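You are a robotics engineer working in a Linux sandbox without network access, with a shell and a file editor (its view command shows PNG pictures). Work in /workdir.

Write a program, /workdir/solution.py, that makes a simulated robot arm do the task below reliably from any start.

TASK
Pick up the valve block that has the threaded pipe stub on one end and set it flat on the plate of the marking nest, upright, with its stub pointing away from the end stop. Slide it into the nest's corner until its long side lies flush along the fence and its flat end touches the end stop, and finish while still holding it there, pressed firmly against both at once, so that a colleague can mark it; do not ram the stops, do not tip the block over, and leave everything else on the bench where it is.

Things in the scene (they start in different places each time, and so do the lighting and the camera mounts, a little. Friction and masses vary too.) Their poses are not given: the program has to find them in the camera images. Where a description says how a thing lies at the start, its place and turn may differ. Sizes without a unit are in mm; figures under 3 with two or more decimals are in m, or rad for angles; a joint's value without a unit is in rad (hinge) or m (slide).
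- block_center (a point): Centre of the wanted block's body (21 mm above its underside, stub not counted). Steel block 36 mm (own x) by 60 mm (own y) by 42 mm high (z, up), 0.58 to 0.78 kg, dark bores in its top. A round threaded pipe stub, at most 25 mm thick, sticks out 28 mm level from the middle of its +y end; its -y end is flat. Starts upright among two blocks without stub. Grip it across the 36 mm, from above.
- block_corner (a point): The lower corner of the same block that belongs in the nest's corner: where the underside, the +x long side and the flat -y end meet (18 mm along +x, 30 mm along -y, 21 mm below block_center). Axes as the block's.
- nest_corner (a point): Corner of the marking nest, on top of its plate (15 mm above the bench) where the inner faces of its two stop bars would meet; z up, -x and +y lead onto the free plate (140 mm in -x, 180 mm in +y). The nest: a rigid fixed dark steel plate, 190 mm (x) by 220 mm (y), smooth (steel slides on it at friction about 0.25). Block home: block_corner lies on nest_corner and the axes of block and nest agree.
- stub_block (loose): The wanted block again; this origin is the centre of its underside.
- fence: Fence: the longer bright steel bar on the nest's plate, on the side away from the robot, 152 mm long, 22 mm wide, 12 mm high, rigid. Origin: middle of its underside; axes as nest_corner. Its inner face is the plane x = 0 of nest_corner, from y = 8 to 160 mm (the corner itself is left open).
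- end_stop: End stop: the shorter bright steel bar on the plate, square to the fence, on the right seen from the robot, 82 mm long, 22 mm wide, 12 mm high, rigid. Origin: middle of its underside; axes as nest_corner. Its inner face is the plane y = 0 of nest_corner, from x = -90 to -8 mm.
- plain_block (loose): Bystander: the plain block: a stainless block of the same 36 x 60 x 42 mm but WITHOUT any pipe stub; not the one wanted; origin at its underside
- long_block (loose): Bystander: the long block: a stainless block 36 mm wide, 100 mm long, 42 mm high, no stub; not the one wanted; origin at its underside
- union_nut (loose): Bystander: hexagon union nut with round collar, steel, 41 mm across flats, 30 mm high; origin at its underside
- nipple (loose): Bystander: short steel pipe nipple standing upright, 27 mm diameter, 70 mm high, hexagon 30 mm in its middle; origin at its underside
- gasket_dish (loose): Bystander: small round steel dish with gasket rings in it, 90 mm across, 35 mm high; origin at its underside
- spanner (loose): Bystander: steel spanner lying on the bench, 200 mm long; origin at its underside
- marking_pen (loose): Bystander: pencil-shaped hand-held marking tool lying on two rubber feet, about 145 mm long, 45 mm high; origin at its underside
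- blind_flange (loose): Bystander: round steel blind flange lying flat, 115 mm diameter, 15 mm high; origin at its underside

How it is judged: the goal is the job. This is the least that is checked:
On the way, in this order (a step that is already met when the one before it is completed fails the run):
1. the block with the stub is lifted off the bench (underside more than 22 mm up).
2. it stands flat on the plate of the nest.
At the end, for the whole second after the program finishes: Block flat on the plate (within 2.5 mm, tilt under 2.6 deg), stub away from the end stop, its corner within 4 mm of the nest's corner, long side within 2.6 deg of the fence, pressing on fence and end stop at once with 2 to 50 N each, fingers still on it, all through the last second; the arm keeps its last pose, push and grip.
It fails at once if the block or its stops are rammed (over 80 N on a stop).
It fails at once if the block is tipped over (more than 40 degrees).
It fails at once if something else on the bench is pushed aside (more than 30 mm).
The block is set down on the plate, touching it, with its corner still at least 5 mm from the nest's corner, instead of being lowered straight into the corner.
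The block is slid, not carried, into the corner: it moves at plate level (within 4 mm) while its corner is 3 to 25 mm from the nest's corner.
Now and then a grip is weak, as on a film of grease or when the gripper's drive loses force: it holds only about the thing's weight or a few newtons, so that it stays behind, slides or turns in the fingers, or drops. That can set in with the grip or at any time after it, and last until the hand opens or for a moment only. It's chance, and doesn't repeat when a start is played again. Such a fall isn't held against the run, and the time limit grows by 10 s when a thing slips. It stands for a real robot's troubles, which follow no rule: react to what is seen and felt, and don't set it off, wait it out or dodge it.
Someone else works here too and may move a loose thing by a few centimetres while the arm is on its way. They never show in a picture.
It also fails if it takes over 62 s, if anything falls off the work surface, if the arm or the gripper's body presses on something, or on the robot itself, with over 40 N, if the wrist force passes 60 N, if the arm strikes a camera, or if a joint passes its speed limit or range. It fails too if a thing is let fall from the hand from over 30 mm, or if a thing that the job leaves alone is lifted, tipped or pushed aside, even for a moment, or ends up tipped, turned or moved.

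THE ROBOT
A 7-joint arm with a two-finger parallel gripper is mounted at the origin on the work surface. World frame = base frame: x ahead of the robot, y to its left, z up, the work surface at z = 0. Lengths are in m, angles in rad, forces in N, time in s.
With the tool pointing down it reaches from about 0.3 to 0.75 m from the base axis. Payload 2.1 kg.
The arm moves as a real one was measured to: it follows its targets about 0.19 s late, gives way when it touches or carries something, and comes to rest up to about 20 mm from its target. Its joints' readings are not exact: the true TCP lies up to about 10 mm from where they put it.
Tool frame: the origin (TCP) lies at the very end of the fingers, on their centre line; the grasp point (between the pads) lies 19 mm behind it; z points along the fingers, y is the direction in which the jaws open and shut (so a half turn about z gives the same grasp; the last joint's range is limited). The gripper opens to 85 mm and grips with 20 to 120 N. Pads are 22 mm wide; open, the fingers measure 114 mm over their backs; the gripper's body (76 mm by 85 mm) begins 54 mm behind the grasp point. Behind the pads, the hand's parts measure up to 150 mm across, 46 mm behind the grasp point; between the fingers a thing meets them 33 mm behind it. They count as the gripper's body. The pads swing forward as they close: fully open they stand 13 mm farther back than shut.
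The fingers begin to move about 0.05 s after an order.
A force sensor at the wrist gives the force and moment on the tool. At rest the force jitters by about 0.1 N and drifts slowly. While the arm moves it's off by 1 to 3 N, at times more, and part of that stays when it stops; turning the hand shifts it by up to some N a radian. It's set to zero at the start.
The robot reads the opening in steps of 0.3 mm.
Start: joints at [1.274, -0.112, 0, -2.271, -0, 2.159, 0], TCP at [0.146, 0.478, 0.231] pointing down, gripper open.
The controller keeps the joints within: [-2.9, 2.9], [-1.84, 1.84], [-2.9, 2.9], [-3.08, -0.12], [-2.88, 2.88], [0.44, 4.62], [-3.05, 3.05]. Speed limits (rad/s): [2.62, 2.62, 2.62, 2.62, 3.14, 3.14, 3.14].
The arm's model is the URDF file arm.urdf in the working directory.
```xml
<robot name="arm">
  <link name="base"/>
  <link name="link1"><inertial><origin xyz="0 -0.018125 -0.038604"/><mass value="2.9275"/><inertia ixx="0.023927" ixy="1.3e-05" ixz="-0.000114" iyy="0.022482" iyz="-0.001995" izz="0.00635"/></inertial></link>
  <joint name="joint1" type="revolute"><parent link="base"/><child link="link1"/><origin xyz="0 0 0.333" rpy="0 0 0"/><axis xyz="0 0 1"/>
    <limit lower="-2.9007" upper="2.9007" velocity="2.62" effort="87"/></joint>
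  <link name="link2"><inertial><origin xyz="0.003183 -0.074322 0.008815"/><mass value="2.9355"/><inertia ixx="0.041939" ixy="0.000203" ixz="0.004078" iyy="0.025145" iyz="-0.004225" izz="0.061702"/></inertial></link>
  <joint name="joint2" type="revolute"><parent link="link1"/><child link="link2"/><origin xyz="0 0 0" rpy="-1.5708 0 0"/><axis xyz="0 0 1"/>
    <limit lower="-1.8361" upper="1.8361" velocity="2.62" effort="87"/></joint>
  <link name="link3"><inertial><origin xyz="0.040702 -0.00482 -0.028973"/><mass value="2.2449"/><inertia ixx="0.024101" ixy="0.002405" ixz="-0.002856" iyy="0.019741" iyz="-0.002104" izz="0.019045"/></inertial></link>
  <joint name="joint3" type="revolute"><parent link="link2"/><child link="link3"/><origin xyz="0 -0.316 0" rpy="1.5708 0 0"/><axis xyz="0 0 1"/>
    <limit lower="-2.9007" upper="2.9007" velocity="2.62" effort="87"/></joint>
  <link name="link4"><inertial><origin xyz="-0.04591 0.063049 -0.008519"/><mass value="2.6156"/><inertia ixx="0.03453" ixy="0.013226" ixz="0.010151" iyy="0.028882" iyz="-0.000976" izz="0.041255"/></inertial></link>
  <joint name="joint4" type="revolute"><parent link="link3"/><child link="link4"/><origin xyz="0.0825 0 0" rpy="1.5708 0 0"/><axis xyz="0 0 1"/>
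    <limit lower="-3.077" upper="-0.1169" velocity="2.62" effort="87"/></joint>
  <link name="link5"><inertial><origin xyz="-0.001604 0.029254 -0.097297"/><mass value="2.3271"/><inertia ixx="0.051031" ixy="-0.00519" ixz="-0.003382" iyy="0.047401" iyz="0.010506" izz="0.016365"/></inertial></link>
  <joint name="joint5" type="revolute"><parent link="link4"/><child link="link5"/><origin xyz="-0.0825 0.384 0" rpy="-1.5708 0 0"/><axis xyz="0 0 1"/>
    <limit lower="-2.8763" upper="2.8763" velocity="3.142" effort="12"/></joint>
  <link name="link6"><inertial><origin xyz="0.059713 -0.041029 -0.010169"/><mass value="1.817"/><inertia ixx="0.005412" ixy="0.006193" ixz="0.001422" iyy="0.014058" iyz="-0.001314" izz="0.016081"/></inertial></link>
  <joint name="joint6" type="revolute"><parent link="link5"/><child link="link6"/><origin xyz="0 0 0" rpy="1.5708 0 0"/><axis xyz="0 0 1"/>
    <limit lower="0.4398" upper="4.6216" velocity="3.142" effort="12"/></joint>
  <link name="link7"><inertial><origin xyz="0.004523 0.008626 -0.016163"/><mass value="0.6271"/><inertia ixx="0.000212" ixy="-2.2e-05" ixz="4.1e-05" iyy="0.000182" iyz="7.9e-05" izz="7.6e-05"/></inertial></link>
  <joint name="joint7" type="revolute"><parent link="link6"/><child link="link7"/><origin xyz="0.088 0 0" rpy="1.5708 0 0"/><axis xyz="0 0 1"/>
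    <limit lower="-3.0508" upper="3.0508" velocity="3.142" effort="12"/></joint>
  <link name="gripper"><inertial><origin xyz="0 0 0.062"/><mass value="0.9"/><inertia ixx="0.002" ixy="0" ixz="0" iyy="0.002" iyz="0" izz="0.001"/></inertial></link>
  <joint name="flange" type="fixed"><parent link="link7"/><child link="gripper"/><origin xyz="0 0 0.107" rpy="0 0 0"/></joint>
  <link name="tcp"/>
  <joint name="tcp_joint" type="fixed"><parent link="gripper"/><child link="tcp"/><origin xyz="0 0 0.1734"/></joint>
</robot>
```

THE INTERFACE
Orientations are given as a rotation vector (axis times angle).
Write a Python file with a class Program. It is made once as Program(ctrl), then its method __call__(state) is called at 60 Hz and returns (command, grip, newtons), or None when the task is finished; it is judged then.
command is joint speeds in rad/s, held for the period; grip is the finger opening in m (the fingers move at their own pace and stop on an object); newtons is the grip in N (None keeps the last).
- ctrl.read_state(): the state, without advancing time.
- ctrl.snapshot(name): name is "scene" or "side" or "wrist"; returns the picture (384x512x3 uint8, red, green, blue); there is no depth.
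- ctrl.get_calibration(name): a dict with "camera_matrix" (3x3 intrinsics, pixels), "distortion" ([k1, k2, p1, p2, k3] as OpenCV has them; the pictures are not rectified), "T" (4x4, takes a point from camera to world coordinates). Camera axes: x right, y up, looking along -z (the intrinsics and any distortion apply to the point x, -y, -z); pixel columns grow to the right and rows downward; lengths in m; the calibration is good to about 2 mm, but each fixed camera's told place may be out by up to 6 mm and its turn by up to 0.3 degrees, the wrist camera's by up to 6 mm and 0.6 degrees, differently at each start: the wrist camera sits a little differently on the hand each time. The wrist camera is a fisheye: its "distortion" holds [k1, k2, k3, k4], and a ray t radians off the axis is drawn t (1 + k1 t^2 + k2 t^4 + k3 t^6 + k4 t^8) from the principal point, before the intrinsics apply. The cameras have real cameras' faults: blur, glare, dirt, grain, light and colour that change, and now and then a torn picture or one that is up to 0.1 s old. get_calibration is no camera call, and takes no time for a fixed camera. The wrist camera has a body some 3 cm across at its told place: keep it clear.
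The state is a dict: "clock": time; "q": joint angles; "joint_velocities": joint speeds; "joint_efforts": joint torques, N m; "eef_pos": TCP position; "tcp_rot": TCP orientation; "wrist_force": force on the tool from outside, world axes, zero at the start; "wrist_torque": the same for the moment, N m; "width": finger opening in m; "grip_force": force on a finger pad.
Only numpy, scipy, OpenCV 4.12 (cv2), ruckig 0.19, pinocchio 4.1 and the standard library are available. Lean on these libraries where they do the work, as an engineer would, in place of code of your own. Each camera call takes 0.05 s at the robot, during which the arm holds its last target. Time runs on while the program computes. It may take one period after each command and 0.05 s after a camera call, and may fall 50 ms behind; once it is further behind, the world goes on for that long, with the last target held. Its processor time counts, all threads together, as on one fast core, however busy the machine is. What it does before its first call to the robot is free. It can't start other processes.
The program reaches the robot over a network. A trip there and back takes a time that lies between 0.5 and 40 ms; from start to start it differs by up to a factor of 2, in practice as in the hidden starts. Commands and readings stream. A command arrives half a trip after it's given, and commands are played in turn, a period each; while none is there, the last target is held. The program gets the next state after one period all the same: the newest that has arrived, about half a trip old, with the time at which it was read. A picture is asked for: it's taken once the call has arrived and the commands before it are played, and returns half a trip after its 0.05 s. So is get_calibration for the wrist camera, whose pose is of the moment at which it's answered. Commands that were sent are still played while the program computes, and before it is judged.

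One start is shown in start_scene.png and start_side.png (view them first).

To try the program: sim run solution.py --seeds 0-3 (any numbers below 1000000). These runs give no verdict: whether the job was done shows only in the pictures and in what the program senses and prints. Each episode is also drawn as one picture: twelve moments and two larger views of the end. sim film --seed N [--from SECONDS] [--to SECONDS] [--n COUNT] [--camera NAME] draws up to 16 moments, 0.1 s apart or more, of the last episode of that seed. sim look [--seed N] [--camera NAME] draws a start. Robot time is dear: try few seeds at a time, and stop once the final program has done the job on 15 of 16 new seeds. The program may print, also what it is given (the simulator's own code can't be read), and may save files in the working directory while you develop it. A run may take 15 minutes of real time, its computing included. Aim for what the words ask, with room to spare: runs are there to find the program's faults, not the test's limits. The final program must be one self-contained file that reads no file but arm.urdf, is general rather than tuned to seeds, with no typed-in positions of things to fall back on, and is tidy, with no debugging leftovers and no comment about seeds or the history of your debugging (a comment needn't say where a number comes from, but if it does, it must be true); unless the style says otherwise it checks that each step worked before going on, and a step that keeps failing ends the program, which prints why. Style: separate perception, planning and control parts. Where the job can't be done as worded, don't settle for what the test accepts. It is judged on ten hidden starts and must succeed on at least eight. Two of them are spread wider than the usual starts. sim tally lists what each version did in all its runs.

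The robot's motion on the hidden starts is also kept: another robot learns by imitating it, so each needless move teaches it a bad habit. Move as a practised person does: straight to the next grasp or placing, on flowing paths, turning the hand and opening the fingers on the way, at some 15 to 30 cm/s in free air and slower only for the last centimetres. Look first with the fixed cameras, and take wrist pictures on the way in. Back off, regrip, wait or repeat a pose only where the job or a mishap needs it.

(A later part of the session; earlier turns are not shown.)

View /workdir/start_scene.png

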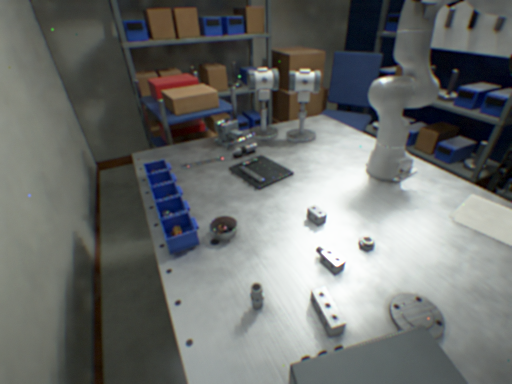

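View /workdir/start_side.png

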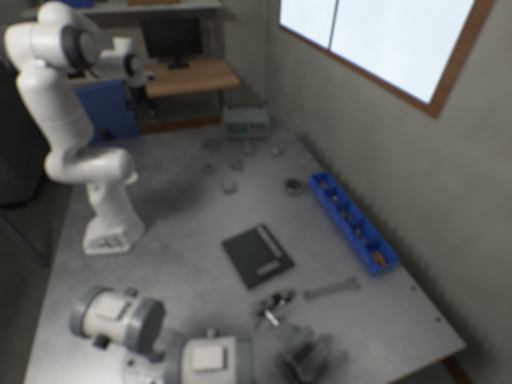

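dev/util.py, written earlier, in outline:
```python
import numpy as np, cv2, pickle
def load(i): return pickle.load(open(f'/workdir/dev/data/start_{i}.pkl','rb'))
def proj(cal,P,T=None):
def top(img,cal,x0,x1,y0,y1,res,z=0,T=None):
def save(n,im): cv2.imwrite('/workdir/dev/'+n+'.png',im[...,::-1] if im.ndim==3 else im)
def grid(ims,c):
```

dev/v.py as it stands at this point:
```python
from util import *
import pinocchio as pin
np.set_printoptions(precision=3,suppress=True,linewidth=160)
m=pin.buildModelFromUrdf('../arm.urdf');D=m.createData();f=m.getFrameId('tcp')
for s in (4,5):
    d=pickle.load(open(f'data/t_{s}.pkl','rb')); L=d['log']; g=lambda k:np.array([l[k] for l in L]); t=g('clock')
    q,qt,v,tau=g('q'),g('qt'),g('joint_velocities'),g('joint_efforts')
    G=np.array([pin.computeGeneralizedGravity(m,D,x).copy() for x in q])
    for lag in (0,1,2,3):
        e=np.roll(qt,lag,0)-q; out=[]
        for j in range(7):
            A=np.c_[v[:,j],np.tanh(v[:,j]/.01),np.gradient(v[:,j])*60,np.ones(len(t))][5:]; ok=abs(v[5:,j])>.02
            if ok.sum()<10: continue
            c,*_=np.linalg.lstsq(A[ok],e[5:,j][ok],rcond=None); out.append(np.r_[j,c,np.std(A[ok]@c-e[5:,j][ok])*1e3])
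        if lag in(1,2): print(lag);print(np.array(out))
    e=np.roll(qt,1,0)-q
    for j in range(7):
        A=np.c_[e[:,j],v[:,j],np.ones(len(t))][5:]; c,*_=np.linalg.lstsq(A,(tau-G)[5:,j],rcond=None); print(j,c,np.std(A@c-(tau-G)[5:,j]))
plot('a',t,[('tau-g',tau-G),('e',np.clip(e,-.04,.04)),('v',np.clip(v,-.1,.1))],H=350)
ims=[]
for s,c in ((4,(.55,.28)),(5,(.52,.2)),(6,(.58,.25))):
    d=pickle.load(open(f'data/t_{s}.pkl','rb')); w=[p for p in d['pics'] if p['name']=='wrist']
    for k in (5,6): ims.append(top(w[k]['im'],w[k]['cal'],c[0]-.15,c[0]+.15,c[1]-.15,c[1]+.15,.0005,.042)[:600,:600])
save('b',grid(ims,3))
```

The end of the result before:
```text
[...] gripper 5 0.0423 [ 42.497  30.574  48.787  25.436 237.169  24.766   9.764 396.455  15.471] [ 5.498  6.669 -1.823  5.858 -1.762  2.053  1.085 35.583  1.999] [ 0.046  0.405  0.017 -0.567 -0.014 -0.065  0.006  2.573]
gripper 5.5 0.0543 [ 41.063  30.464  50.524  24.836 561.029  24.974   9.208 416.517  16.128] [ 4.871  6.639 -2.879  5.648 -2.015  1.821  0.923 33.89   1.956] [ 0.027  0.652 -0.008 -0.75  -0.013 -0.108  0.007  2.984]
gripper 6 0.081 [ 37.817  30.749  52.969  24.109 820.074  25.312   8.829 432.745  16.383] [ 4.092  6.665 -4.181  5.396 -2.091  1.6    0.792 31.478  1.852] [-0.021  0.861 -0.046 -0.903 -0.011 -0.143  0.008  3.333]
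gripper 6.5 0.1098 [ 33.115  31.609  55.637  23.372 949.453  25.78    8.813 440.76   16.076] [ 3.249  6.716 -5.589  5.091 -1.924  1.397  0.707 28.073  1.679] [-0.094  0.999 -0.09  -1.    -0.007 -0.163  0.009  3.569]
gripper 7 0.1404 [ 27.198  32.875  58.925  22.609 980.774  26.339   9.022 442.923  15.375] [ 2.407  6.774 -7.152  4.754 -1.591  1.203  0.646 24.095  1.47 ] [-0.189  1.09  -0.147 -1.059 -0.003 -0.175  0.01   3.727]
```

```bash
cd /workdir/dev; cat > v.py <<'E'
from util import *
from scipy.spatial.transform import Rotation as Ro
ims=[]
for i in (0,1,4,6,9,13):
    d=load(i); st=d['st']; R=Ro.from_rotvec(st['tcp_rot']).as_matrix()
    S=8; im=cv2.resize(d['wrist'][0][200:265,190:320],None,fx=S,fy=S,interpolation=cv2.INTER_CUBIC)
    im=(255*(im/255.)**.6).astype('u1')
    for s in (1,-1):
        P=np.array([[-.011,s*.0427,-.013],[.011,s*.0427,-.013],[.011,s*.0427,-.05],[-.011,s*.0427,-.05]])
        uv=proj(d['wrist_cal'],P@R.T+st['eef_pos']); 
        if i==0: print(uv)
        cv2.polylines(im,[((uv-[190,200]+.5)*S).astype('i4')],True,(255,0,0))
    ims.append(im)
save('a',grid(ims,2))
E
python v.py
```

View /workdir/dev/a.png

```text
[[216.32030031 216.7858092 ]
 [218.60258126 233.39395944]
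 [209.68778169 256.68859958]
 [205.59322397 238.04566741]]
[[295.1859829  216.73637191]
 [292.88620342 233.33776414]
 [301.94794671 256.59103632]
 [306.07854978 237.95455095]]
```

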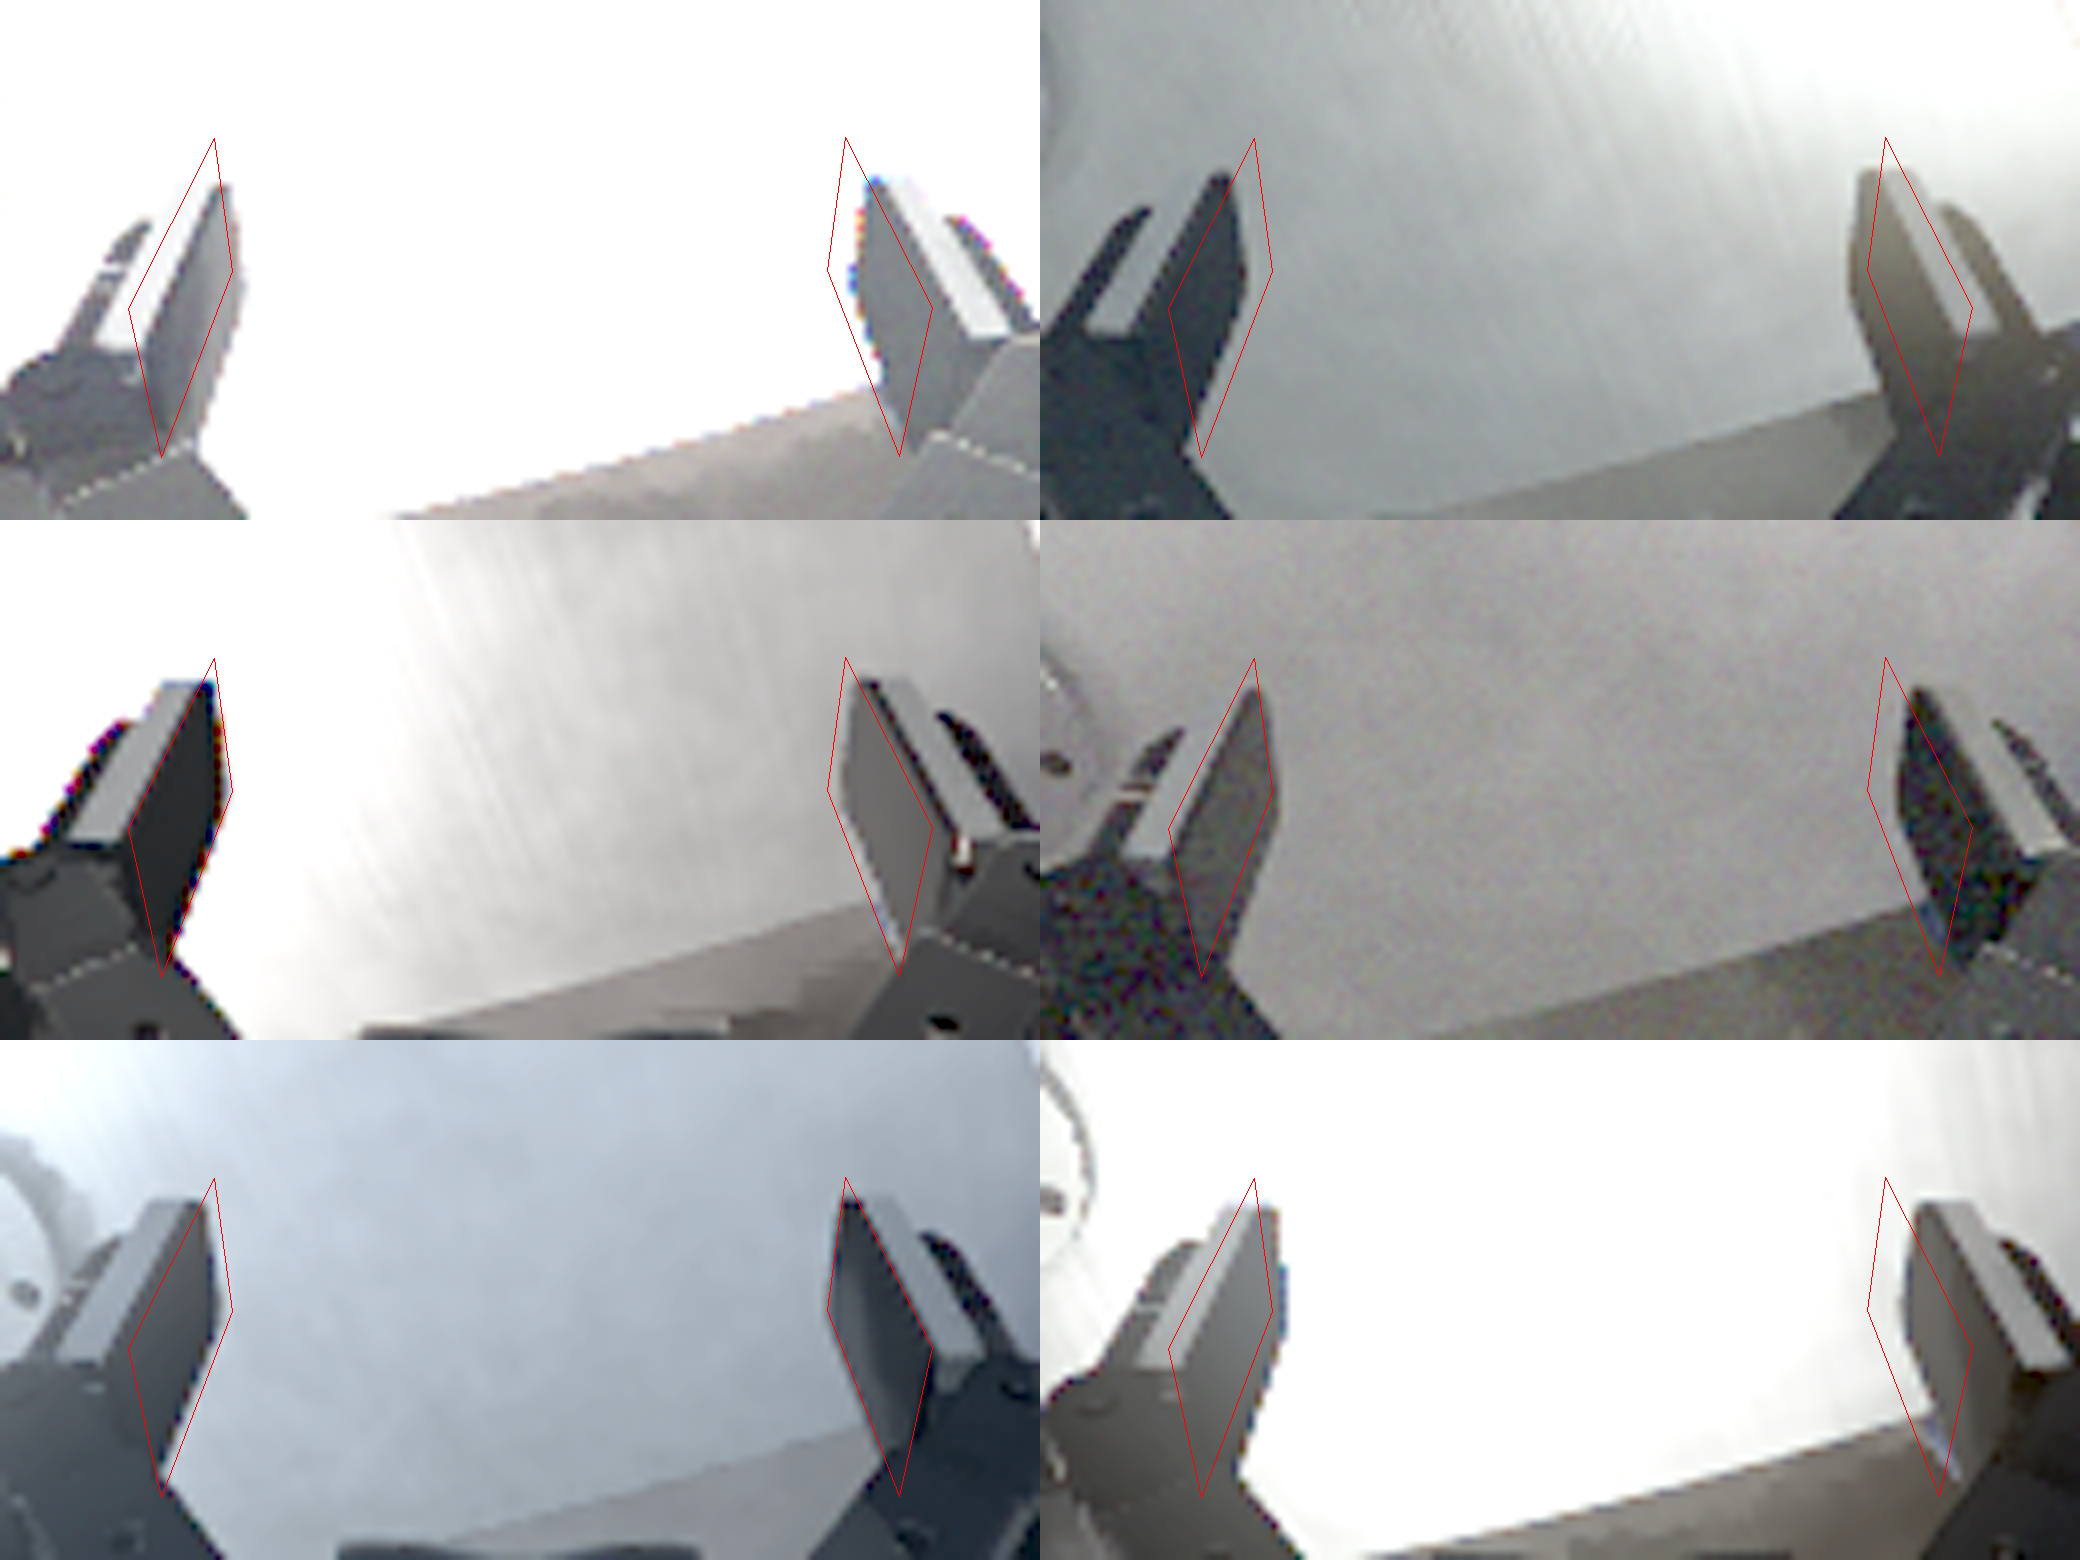

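```bash
cd /workdir/dev; cat > p_head.py <<'E'
from collections import deque
from dataclasses import dataclass

import cv2
import numpy as np
import pinocchio as pin
from ruckig import InputParameter, Ruckig, Synchronization, Trajectory
from scipy.interpolate import CubicHermiteSpline
from scipy.optimize import least_squares

DT = 1 / 60

# Sizes of the things, in m.
BLOCK_WIDTH, BLOCK_LENGTH, BLOCK_HEIGHT = 0.036, 0.060, 0.042
STUB_LENGTH, STUB_RADIUS = 0.028, 0.0105
BORE_PITCH = 0.030
PLATE_HEIGHT, BAR_HEIGHT = 0.015, 0.012
PLATE = (-0.140, 0.050, -0.040, 0.180)      # x from, x to, y from, y to, about the nest's corner
FENCE = (0.0, 0.022, 0.008, 0.160)
END_STOP = (-0.090, -0.008, -0.022, 0.0)
FULLY_OPEN, FINGER_THICKNESS, PAD_WIDTH = 0.085, 0.0145, 0.022


def wrap(angle):
    return (angle + np.pi) % (2 * np.pi) - np.pi


def turn(yaw):
    """Rotation about the vertical."""
    c, s = np.cos(yaw), np.sin(yaw)
    return np.array([[c, -s, 0.0], [s, c, 0.0], [0.0, 0.0, 1.0]])


def place(pose, points):
    """World coordinates of points given in the frame of a level pose (x, y, z, yaw)."""
    return np.asarray(points) @ turn(pose[3]).T + pose[:3]


def relative(pose, points):
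    """Coordinates of world points in the frame of a level pose (x, y, z, yaw)."""
    return (np.asarray(points) - pose[:3]) @ turn(pose[3])


E
cat > p_view.py <<'E'
# ----------------------------------------------------------------------------------------------
# Perception
# ----------------------------------------------------------------------------------------------

class View:
    """One picture, as log brightness, with the lens and the pose it was taken from."""

    def __init__(self, picture, calibration, pose=None, hidden=None):
        grey = cv2.cvtColor(picture, cv2.COLOR_RGB2GRAY).astype(np.float32)
        self.image = np.log(grey + 20.0)
        self.matrix = np.asarray(calibration["camera_matrix"])
        self.distortion = np.asarray(calibration["distortion"])
        self.pose = np.array(calibration["T"] if pose is None else pose)
        self.hidden = np.zeros(grey.shape, np.uint8) if hidden is None else hidden

    @property
    def eye(self):
        return self.pose[:3, 3]

    def project(self, points):
        local = (points - self.eye) @ self.pose[:3, :3]
        x, y, z = local[..., 0], -local[..., 1], -local[..., 2]
        k, radius = self.distortion, np.hypot(x, y) + 1e-12
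        if len(k) == 4:
            angle = np.arctan2(radius, z)
            scale = angle * np.polyval(np.r_[k[::-1], 1.0], angle ** 2) / radius
            u, v = x * scale, y * scale
        else:
            x, y = x / np.maximum(z, 1e-3), y / np.maximum(z, 1e-3)
            r2 = x * x + y * y
            scale = np.polyval([k[4], k[1], k[0], 1.0], np.minimum(r2, 4.0))
            u = x * scale + 2 * k[2] * x * y + k[3] * (r2 + 2 * x * x)
            v = y * scale + 2 * k[3] * x * y + k[2] * (r2 + 2 * y * y)
        return np.stack([u, v], -1) * np.diag(self.matrix)[:2] + self.matrix[:2, 2]

    def sample(self, pixels, method=cv2.INTER_LINEAR):
        """Brightness at a 2-D array of pixels, and whether the bench can be seen there."""
        pixels = np.asarray(pixels, np.float32)
        values = cv2.remap(self.image, pixels, None, method, borderMode=cv2.BORDER_REPLICATE)
        hidden = cv2.remap(self.hidden, pixels, None, cv2.INTER_NEAREST, borderValue=1)
        return values, hidden == 0

    def onto_level(self, points, z):
        """Where the sight lines through the points meet the level z."""
        rays = points - self.eye
        return self.eye + rays * ((z - self.eye[2]) / rays[..., 2:])

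    def footprint(self, point):
        """Length on the bench that one pixel covers at the point, in its coarsest direction."""
        steps = self.project(point + 1e-3 * np.eye(3)[:2]) - self.project(point)
        return 1e-3 / np.linalg.svd(steps, compute_uv=False)[-1]


class Plan:
    """A view redrawn as seen from straight above, on a level grid about a pose."""

    COARSE = 4

    def __init__(self, view, pose, half_size, step):
        self.pose, self.step = np.asarray(pose, float), step
        cells = np.ceil(np.asarray(half_size) / (step * self.COARSE)).astype(int) * 2
        self.middle = (cells * self.COARSE - 1) / 2
        x, y = np.meshgrid(*[(np.arange(n) - (n - 1) / 2) * step * self.COARSE for n in cells + 2])
        pixels = view.project(place(self.pose, np.dstack([x, y, np.zeros_like(x)])))
        pixels = cv2.resize(pixels.astype(np.float32), None, fx=self.COARSE, fy=self.COARSE)
        inner = slice(self.COARSE, -self.COARSE)
        self.image, self.seen = view.sample(pixels[inner, inner], cv2.INTER_CUBIC)

    def world(self, cells):
        xy = (np.asarray(cells, float) - self.middle) * self.step
        return place(self.pose, np.concatenate([xy, np.zeros_like(xy[..., :1])], -1))

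    def cells(self, points):
        return relative(self.pose, points)[..., :2] / self.step + self.middle


def box_corners(extent, bottom, top):
    return np.array([(x, y, z) for z in (bottom, top) for x in extent[:2] for y in extent[2:]])


def hull_mask(shape, pixels, margin=0):
    mask = np.zeros(shape, np.uint8)
    hull = cv2.convexHull(np.round(pixels * 16).astype(np.int32))
    cv2.fillConvexPoly(mask, hull, 1, shift=4)
    if margin:
        cv2.polylines(mask, [hull], True, 1, thickness=int(2 * margin), shift=4)
    return mask


def edge_samples(start, end, brighter, spacing):
    """Rows of (point, direction of the edge, direction toward its brighter side)."""
    start, end = np.asarray(start, float), np.asarray(end, float)
    length = np.linalg.norm(end - start)
    count = max(2, int(length / spacing))
    shares = (np.arange(count) + 0.5) / count
    return [(start + s * (end - start), (end - start) / length, brighter) for s in shares]


def find_edges(view, points, along, brighter, reach):
    """For each model point, the strongest dark-to-bright step within `reach` pixels across it.

    Returns the pixels found, the edge normals, and a weight for each (0 where none was found).
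    """
    pixels = view.project(points)
    tangent = view.project(points + 1e-3 * along) - pixels
    tangent /= np.linalg.norm(tangent, axis=1, keepdims=True)
    normal = tangent[:, ::-1] * [1, -1]
    normal *= np.sign(np.sum(normal * (view.project(points + 1e-3 * brighter) - pixels), 1))[:, None]
    offsets = np.arange(-reach - 1.25, reach + 1.3, 0.25)
    lines = pixels[:, None] + offsets[:, None] * normal[:, None]
    strips = [view.sample(lines + side * tangent[:, None]) for side in (-1, 0, 1)]
    profile = np.exp(np.mean([values for values, _ in strips], 0))
    slope = (profile[:, 8:] - profile[:, :-8]) / profile.max(1, keepdims=True)
    slope = cv2.GaussianBlur(slope, (7, 1), 1.5)
    peak = slope.argmax(1)
    inside = (peak > 0) & (peak < slope.shape[1] - 1) & strips[1][1].all(1)
    weight = inside * np.clip((slope.max(1) - 0.03) / 0.12, 0, 1)
    return pixels + offsets[4:-4][peak, None] * normal, normal, weight


def fit_outline(views, outlines, move, spread, reaches):
    """Fit the parameters of `move(parameters, points)` so that outlines lie on picture edges.

    The parameters start at zero and are expected within `spread`. Returns them, and the number
    of outline points that were found where the fit puts them.
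    """
    def misfit(parameters, found):
        return np.concatenate([
            weight * np.sum((view.project(move(parameters, outline[:, 0])) - pixels) * normal, 1)
            for view, outline, (pixels, normal, weight) in zip(views, outlines, found)])

    parameters = np.zeros(len(spread))
    for reach in reaches:
        origin = move(parameters, np.zeros(3))
        found = [find_edges(view, move(parameters, outline[:, 0]),
                            move(parameters, outline[:, 1]) - origin,
                            move(parameters, outline[:, 2]) - origin, reach)
                 for view, outline in zip(views, outlines)]
        parameters = least_squares(lambda p: np.r_[misfit(p, found), 0.5 * p / spread], parameters,
                                   x_scale=spread, loss="cauchy", f_scale=reach / 4, max_nfev=5).x
    weights = np.concatenate([weight for _, _, weight in found])
    return parameters, int(np.sum((weights > 0.3) & (abs(misfit(parameters, found)) < weights)))


E
cat > t_fing.py <<'E'
exec(open('p_head.py').read()+open('p_view.py').read())
from util import load,save,grid
import time
np.set_printoptions(precision=2,suppress=True,linewidth=160)
def outline(a=.007,zt=-.013,zw=-.024,dy=.0012,hw=.011):
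    rows=[]
    for s in (1,-1):
        y=s*.0427
        rows+=edge_samples((hw,y,zw),(hw,y,-.045),(1,0,0),.003)
        rows+=edge_samples((a,y,zt),(hw,y,zw),(1,0,0),.003)
        rows+=edge_samples((-a,y,zt),(a,y,zt),(0,0,1),.003)
        rows+=edge_samples((-hw,y+s*dy,zw),(-hw,y+s*dy,-.047),(-1,0,0),.003)
        rows+=edge_samples((-a,y,zt),(-a,y+s*dy,zt),(-1,0,0),.003)
    return np.array(rows)
def view(i,k=0):
    d=load(i);st=d['st'];M=pin.SE3(pin.exp3(st['tcp_rot']),st['eef_pos'])
    return View(d['wrist'][k],d['wrist_cal'],M.inverse().homogeneous@d['wrist_cal']['T'])
if __name__=='__main__':
    O=outline();P=[];acc=0
    for i in range(20):
        r=[fit_outline([view(i,k)],[O],lambda p,x:x+p,np.full(3,.004),(6,4,2,2)) for k in (0,1)]
        print(i,r[0][0]*1e3,r[1][0]*1e3,r[0][1],len(O)); P.append(r[0][0])
        v=view(i); x,z=np.meshgrid(np.arange(-.03,.03,.0001),np.arange(-.06,0,.0001))
        ims=[v.sample(v.project(np.dstack([x,0*x+s*.0427,z])+r[0][0]))[0] for s in (1,-1)]
        im=np.exp(np.hstack(ims)); acc=acc+(im-im.min())/(np.ptp(im))
    print(np.mean(P,0)*1e3,np.std(P,0)*1e3)
    im=cv2.cvtColor((acc/20*255).astype('u1'),cv2.COLOR_GRAY2RGB)
    for p in O[:len(O)//2,0]:
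        for o in (0,600): cv2.circle(im,(int((p[0]+.03)*1e4+o),int((p[2]+.06)*1e4)),2,(255,0,0),-1)
    save('a',im)
E
python t_fing.py
```

View /workdir/dev/a.png

```text
0 [ 2.48 -2.71 -1.91] [ 2.49 -2.71 -1.86] 44 44
1 [2.04 3.28 0.38] [2.05 3.28 0.29] 44 44
2 [ 3.78 -1.22  1.14] [ 3.75 -1.23  1.1 ] 41 44
3 [-4.37 -2.06  3.47] [-4.38 -2.06  3.43] 41 44
4 [-1.16 -1.04 -1.32] [-1.16 -1.04 -1.39] 44 44
5 [-1.06 -0.77  6.04] [-1.04 -0.78  5.98] 42 44
6 [-0.36 -2.48 -3.13] [-0.34 -2.49 -3.06] 44 44
7 [-0.49 -3.05 -0.82] [-0.48 -3.04 -1.06] 43 44
8 [ 1.13  1.63 -0.25] [ 1.12  1.64 -0.35] 44 44
9 [-0.25  0.86 -0.44] [-0.3   0.86 -0.46] 44 44
10 [ 4.72 -2.11  3.49] [ 4.76 -2.14  3.57] 44 44
11 [3.45 3.01 3.74] [3.45 3.01 3.74] 44 44
12 [-2.36 -0.22 -2.14] [-2.38 -0.23 -2.13] 42 44
13 [-0.35 -3.52 -1.78] [-0.37 -3.51 -1.87] 43 44
14 [ 2.74  0.43 -1.91] [ 2.71  0.43 -1.9 ] 44 44
15 [-1.54  4.59 -2.65] [-1.55  4.59 -2.7 ] 44 44
16 [ 2.16 -2.17  0.1 ] [ 2.19 -2.17  0.03] 44 44
17 [-4.01  0.56 -2.49] [-3.99  0.56 -2.39] 44 44
18 [ 2.94 -1.34 -3.05] [ 2.95 -1.35 -3.  ] 44 44
19 [1.33 2.5  1.09] [1.35 2.48 1.16] 43 44
[ 0.54 -0.29 -0.12] [2.48 2.27 2.52]
```

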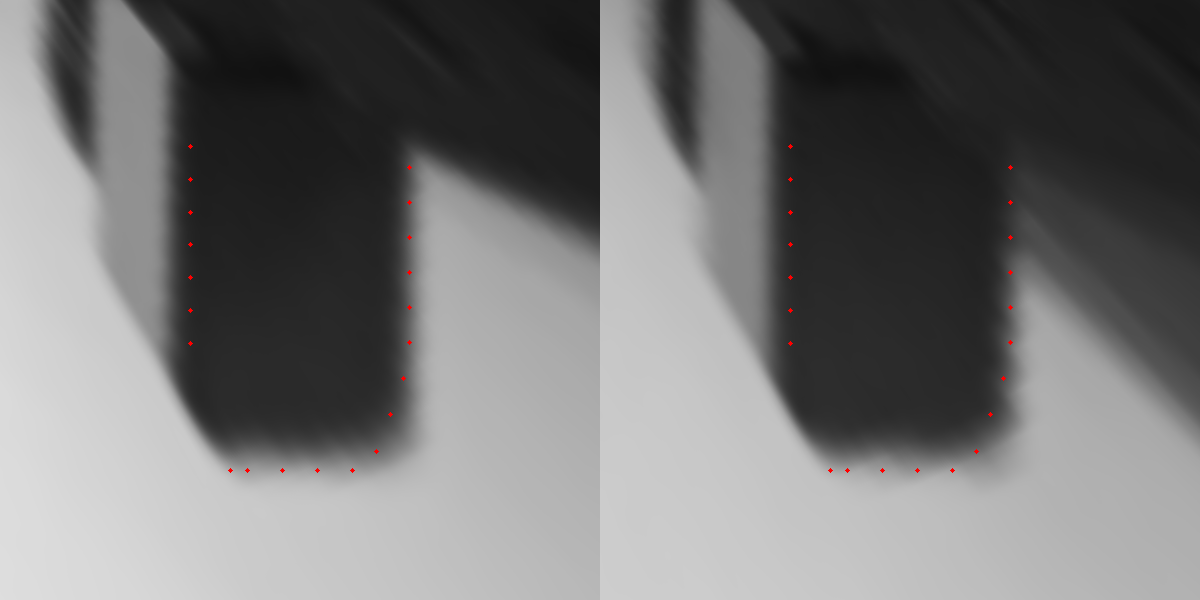

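```bash
cd /workdir/dev; cat > p_nest.py <<'E'
def calibrate_mount(view):
    """Correct the wrist camera's place on the hand from the outline of the fully open pads.

    The view's pose is the told one, in the tool frame. Returns None if the pads are not found.
    """
    half, tip, rows = PAD_WIDTH / 2, -0.0133, []
    for side in (1, -1):
        face, back = side * 0.0427, side * 0.0439
        rows += edge_samples((half, face, -0.017), (half, face, -0.042), (1, 0, 0), 0.003)
        rows += edge_samples((-half, back, -0.020), (-half, back, -0.047), (-1, 0, 0), 0.003)
        rows += edge_samples((-0.007, face, tip), (0.008, face, tip), (0, 0, 1), 0.003)
        rows += edge_samples((-0.009, face, tip), (-0.009, back, tip), (-1, 0, 0), 0.003)
    shift, found = fit_outline([view], [np.array(rows)], lambda p, points: points + p,
                               np.full(3, 0.004), (6, 4, 2, 2))
    if found < 0.6 * len(rows) or np.linalg.norm(shift) > 0.012:
        return None
    mount = view.pose.copy()
    mount[:3, 3] -= shift
    return mount


def search_nest(views):
    """Rough pose of the nest's corner: a dark plate with two bright bars, anywhere in reach."""
    step, half = 0.006, 28
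    plans = [Plan(view, (0.5, 0.0, PLATE_HEIGHT, 0.0), (0.42, 0.66), step) for view in views]
    middle = np.array([np.mean(PLATE[:2]), np.mean(PLATE[2:]), 0.0])
    x, y = np.meshgrid(*[np.arange(-half, half + 1) * step] * 2)
    best_score, best_pose = 0.0, None
    for yaw in np.radians(np.arange(-60, 61, 6)):
        local = np.dstack([x, y, np.zeros_like(x)]) @ turn(yaw) + middle

        def within(extent, margin=0.0):
            return np.all((local[..., :2] > np.array(extent[::2]) - margin)
                          & (local[..., :2] < np.array(extent[1::2]) + margin), -1)

        dark = within(PLATE) & ~within(FENCE) & ~within(END_STOP)
        bright = within(PLATE, 0.024) & ~dark
        template = (bright / bright.sum() - dark / dark.sum()).astype(np.float32)
        area = (bright | dark).astype(np.float32)
        area /= area.sum()
        scores = []
        for plan in plans:
            contrast, mean, square = (cv2.filter2D(image, -1, kernel) for image, kernel in (
                (plan.image, template), (plan.image, area), (plan.image ** 2, area)))
            scores.append(plan.seen * contrast / np.sqrt(np.maximum(square - mean ** 2, 0) + 0.01))
        _, score, _, cell = cv2.minMaxLoc(np.mean(scores, 0))
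        if score > best_score:
            best_score, best_pose = score, np.r_[plans[0].world(cell) - turn(yaw) @ middle, yaw]
    return best_pose if best_score > 0.6 else None


def nest_outline(eye):
    """Edges of the plate and of the bars as seen from `eye`, all in the nest's frame."""
    rows = []
    for extent, bottom, top, outward in ((PLATE, -PLATE_HEIGHT, 0.0, 1), (FENCE, 0.0, BAR_HEIGHT, -1),
                                         (END_STOP, 0.0, BAR_HEIGHT, -1)):
        corners = box_corners(extent, bottom, top)[[4, 6, 7, 5]]
        for start, end in zip(corners, np.roll(corners, -1, 0)):
            normal = np.cross(end - start, (0, 0, 1)) / np.linalg.norm(end - start)
            # The plate's sides are as dark as its top; the bars' sides mirror the dark plate.
            side_in_view = extent is PLATE and normal @ (eye - start) > 0
            drop = np.array([0.0, 0.0, bottom - top if side_in_view else 0.0])
            rows += edge_samples(start + drop, end + drop, outward * normal,
                                 0.014 if extent is PLATE else 0.007)
    return np.array(rows)


def refine_nest(views, nest, spread, reaches):
    """Fit the nest's pose to the edges in the views. Returns None if too few edges agree."""
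    def move(change, points):
        return place(nest + change, points)

    outlines = [nest_outline(relative(nest, view.eye)) for view in views]
    change, found = fit_outline(views, outlines, move, np.asarray(spread), reaches)
    return nest + change if found >= 30 else None


E
cat > t_nest.py <<'E'
exec(open('p_head.py').read()+open('p_view.py').read()+open('p_nest.py').read())
from util import load,save,grid
import time,pickle
np.set_printoptions(precision=1,suppress=True,linewidth=160)
cv2.setNumThreads(1)
U=np.array([1e3,1e3,1e3,57.3])
def draw(v,n,half=.16):
    c=place(n,[-.045,.07,0]); pl=Plan(v,np.r_[c,n[3]],(half,half),.001); im=cv2.normalize(np.exp(pl.image),None,0,255,cv2.NORM_MINMAX).astype('u1'); im=cv2.cvtColor(im,cv2.COLOR_GRAY2RGB)
    for p in pl.cells(v.onto_level(place(n,nest_outline(relative(n,v.eye))[:,0]),n[2])): cv2.circle(im,tuple(int(round(a)) for a in p),1,(255,0,0),-1)
    return im
if __name__=='__main__':
  ims=[]
  for i in range(20):
    d=load(i); V=[View(d[n][0],d[n+'_cal']) for n in('scene','side')]
    t=time.time(); n=search_nest(V); t1=time.time()
    a=[refine_nest(W,n,(.02,.02,.001,.1),(5,3,2)) for W in (V,V[:1],V[1:])]
    print(i,n*U,a[0]*U,*[None if b is None else (b-a[0])*U for b in a[1:]],round(t1-t,3),round((time.time()-t1)/3,3))
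    if i<10: ims+=[draw(v,b) for v,b in zip(V,a[1:])]
  save('a',grid(ims,5))
  for s in (4,5,6):
    P=pickle.load(open(f'data/t_{s}.pkl','rb'))['pics']; V=[View(p['im'],p['cal']) for p in P[:2]]
    n=refine_nest(V,search_nest(V),(.02,.02,.001,.1),(5,3,2)); print(s,n*U)
    st=P[2]['st'];M=pin.SE3(pin.exp3(st['tcp_rot']),st['eef_pos']);mount=calibrate_mount(View(P[2]['im'],P[2]['cal'],M.inverse().homogeneous@P[2]['cal']['T']))
    ims=[] if s==4 else ims
    for p in P[7:]:
        if p['cal'] is None: continue
        st=p['st'];M=pin.SE3(pin.exp3(st['tcp_rot']),st['eef_pos']).homogeneous
        v=View(p['im'],p['cal'],M@mount); t=time.time(); b=refine_nest([v],n,(.01,.01,.005,.03),(9,5,3,2)); print('  ',None if b is None else (b-n)*U,round(time.time()-t,3))
        ims.append(draw(v,n if b is None else b))
  save('b',grid(ims,4))
E
OMP_NUM_THREADS=1 python t_nest.py
```

View /workdir/dev/a.png

View /workdir/dev/b.png

```text
0 [ 542.2 -317.5   15.   -18. ] [ 541.7 -318.6   14.8  -19.1] [-0.3  0.   0.4 -0.1] [  2.6   7.1 -10.7  -0.2] 0.361 0.027
1 [ 590.2 -335.5   15.   -18. ] [ 593.2 -327.5    5.8  -17.5] [ 6.5 13.8  8.9  0.1] [-2.8 -4.6  8.6  0.4] 0.354 0.024
2 [ 621.6 -344.1   15.    12. ] [ 624.1 -335.5   11.7   14.4] [-20.6 -34.  -23.6   0.3] [ 0.3 -6.1  3.3  0.1] 0.37 0.029
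3 [ 544.5 -212.8   15.   -12. ] [ 540.4 -211.8   13.4  -13.4] [ 2.2 -0.3  1.6 -0.1] [-1.2  5.6 -6.4 -0.2] 0.396 0.027
4 [ 580.5 -260.8   15.   -12. ] [ 585.3 -257.6   11.2   -9.9] [2.4 6.3 3.9 0.2] [-1.8 -2.5  4.1 -0.2] 0.368 0.027
5 [ 608.2 -293.5   15.   -18. ] [ 608.2 -293.4   14.3  -16.7] [2.  0.3 0.7 0.3] [-1.3  0.7  0.4  0.4] 0.388 0.028
6 [ 492.4 -329.3   15.    -6. ] [ 492.3 -332.6   11.5   -4.9] [ 5.8 -3.2  3.8  0.6] [ 0.3  6.9 -5.1  0.1] 0.394 0.029
7 [621.6 -68.1  15.   12. ] [621.8 -68.1   9.9  12.1] [ -6.8 -15.1 -10.6  -0.5] [-1.5 -4.5  5.1  0. ] 0.373 0.028
8 [ 549.6 -200.1   15.    12. ] [ 548.3 -200.     9.6   11.5] [ -8.7 -15.8  -9.9  -0.5] [-1.3  5.7  0.5 -0. ] 0.39 0.026
9 [ 592.5 -116.8   15.   -12. ] [ 595.7 -119.1   13.9  -10.6] [ 0.9  0.6  1.3 -0.4] [-1.  -0.3  1.2  0.3] 0.367 0.023
10 [ 590.2 -287.5   15.   -18. ] [ 584.1 -297.7   16.4  -18.6] [-1.2 -2.8 -1.4 -0.1] [ 0.4  0.8 -1.4  0. ] 0.351 0.023
11 [ 532.5 -350.8   15.   -12. ] [ 531.6 -351.2   12.3  -13.9] [5.7 2.7 2.9 0.7] [-1.8 -0.9  2.9  0.1] 0.338 0.022
12 [ 645.4 -193.7   15.    18. ] [ 649.4 -196.4   11.3   18.8] [ 2.7  1.9  3.2 -0.8] [  2.4  16.4 -13.   -0. ] 0.357 0.023
13 [ 526.5 -194.8   15.   -12. ] [ 528.5 -189.2   13.2   -9.2] [ 0.8  1.7  1.6 -0.3] [-0.4 -1.1  1.9  0.1] 0.357 0.023
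14 [ 642.4 -233.3   15.    -6. ] [ 646.8 -225.9    7.6   -6.1] [ 0.5  5.5  3.  -0.2] [-0.9 -5.6  7.   0.4] 0.372 0.018
15 [ 620.2 -257.5   15.   -18. ] [ 620.1 -255.    12.   -18.4] [2.6 4.5 2.9 0.4] [-2.5 -1.5  3.1 -0.2] 0.286 0.021
16 [ 579.6 -362.1   15.    12. ] [ 582.5 -351.3    8.7   14.8] [ -4.6 -10.2  -6.3   0.1] [-2.2 -3.2  6.1 -0. ] 0.382 0.022
17 [ 579.1 -283.9   15.     6. ] [ 571.7 -276.3    9.     5.7] [ 1.9 -9.8 -2.   0. ] [-3.4 -3.2  6.2 -0.1] 0.301 0.029
18 [ 494.2 -293.5   15.   -18. ] [ 499.4 -290.7   11.6  -16.1] [ 2.7  5.5  3.4 -0.3] [-1.3 -2.3  4.1  0.3] 0.354 0.014
19 [ 645.6 -248.1   15.    12. ] [ 649.9 -250.1   15.8   14.4] [-1.9 -0.6 -1.1 -0.1] [ 1.8  2.1 -4.1 -0.1] 0.339 0.024
4 [ 540.3 -211.8   13.6  -13.5]
   [15.1  5.8 14.7  0.6] 0.027
   [17.8 15.1 10.3  0.7] 0.022
   [ 7.9 -3.2  5.1  0.8] 0.024
   [ 7.5 -3.4  5.   0.9] 0.025
5 [ 608.1 -293.7   14.1  -16.7]
   [32.6 -8.1  4.7  0.8] 0.034
   [20.3  7.9 14.   0.7] 0.036
   [10.1  0.1 11.2  1.9] 0.019
   [10.5  3.4 12.1  1.9] 0.039
6 [ 492.  -332.3   11.3   -5.1]
   [22.8 -2.4 13.4  1.6] 0.029
   [20.5 -3.8 11.   1.6] 0.029
   [11.  -6.7 12.   2. ] 0.025
   [10.5 -7.4 12.1  1.7] 0.025
```

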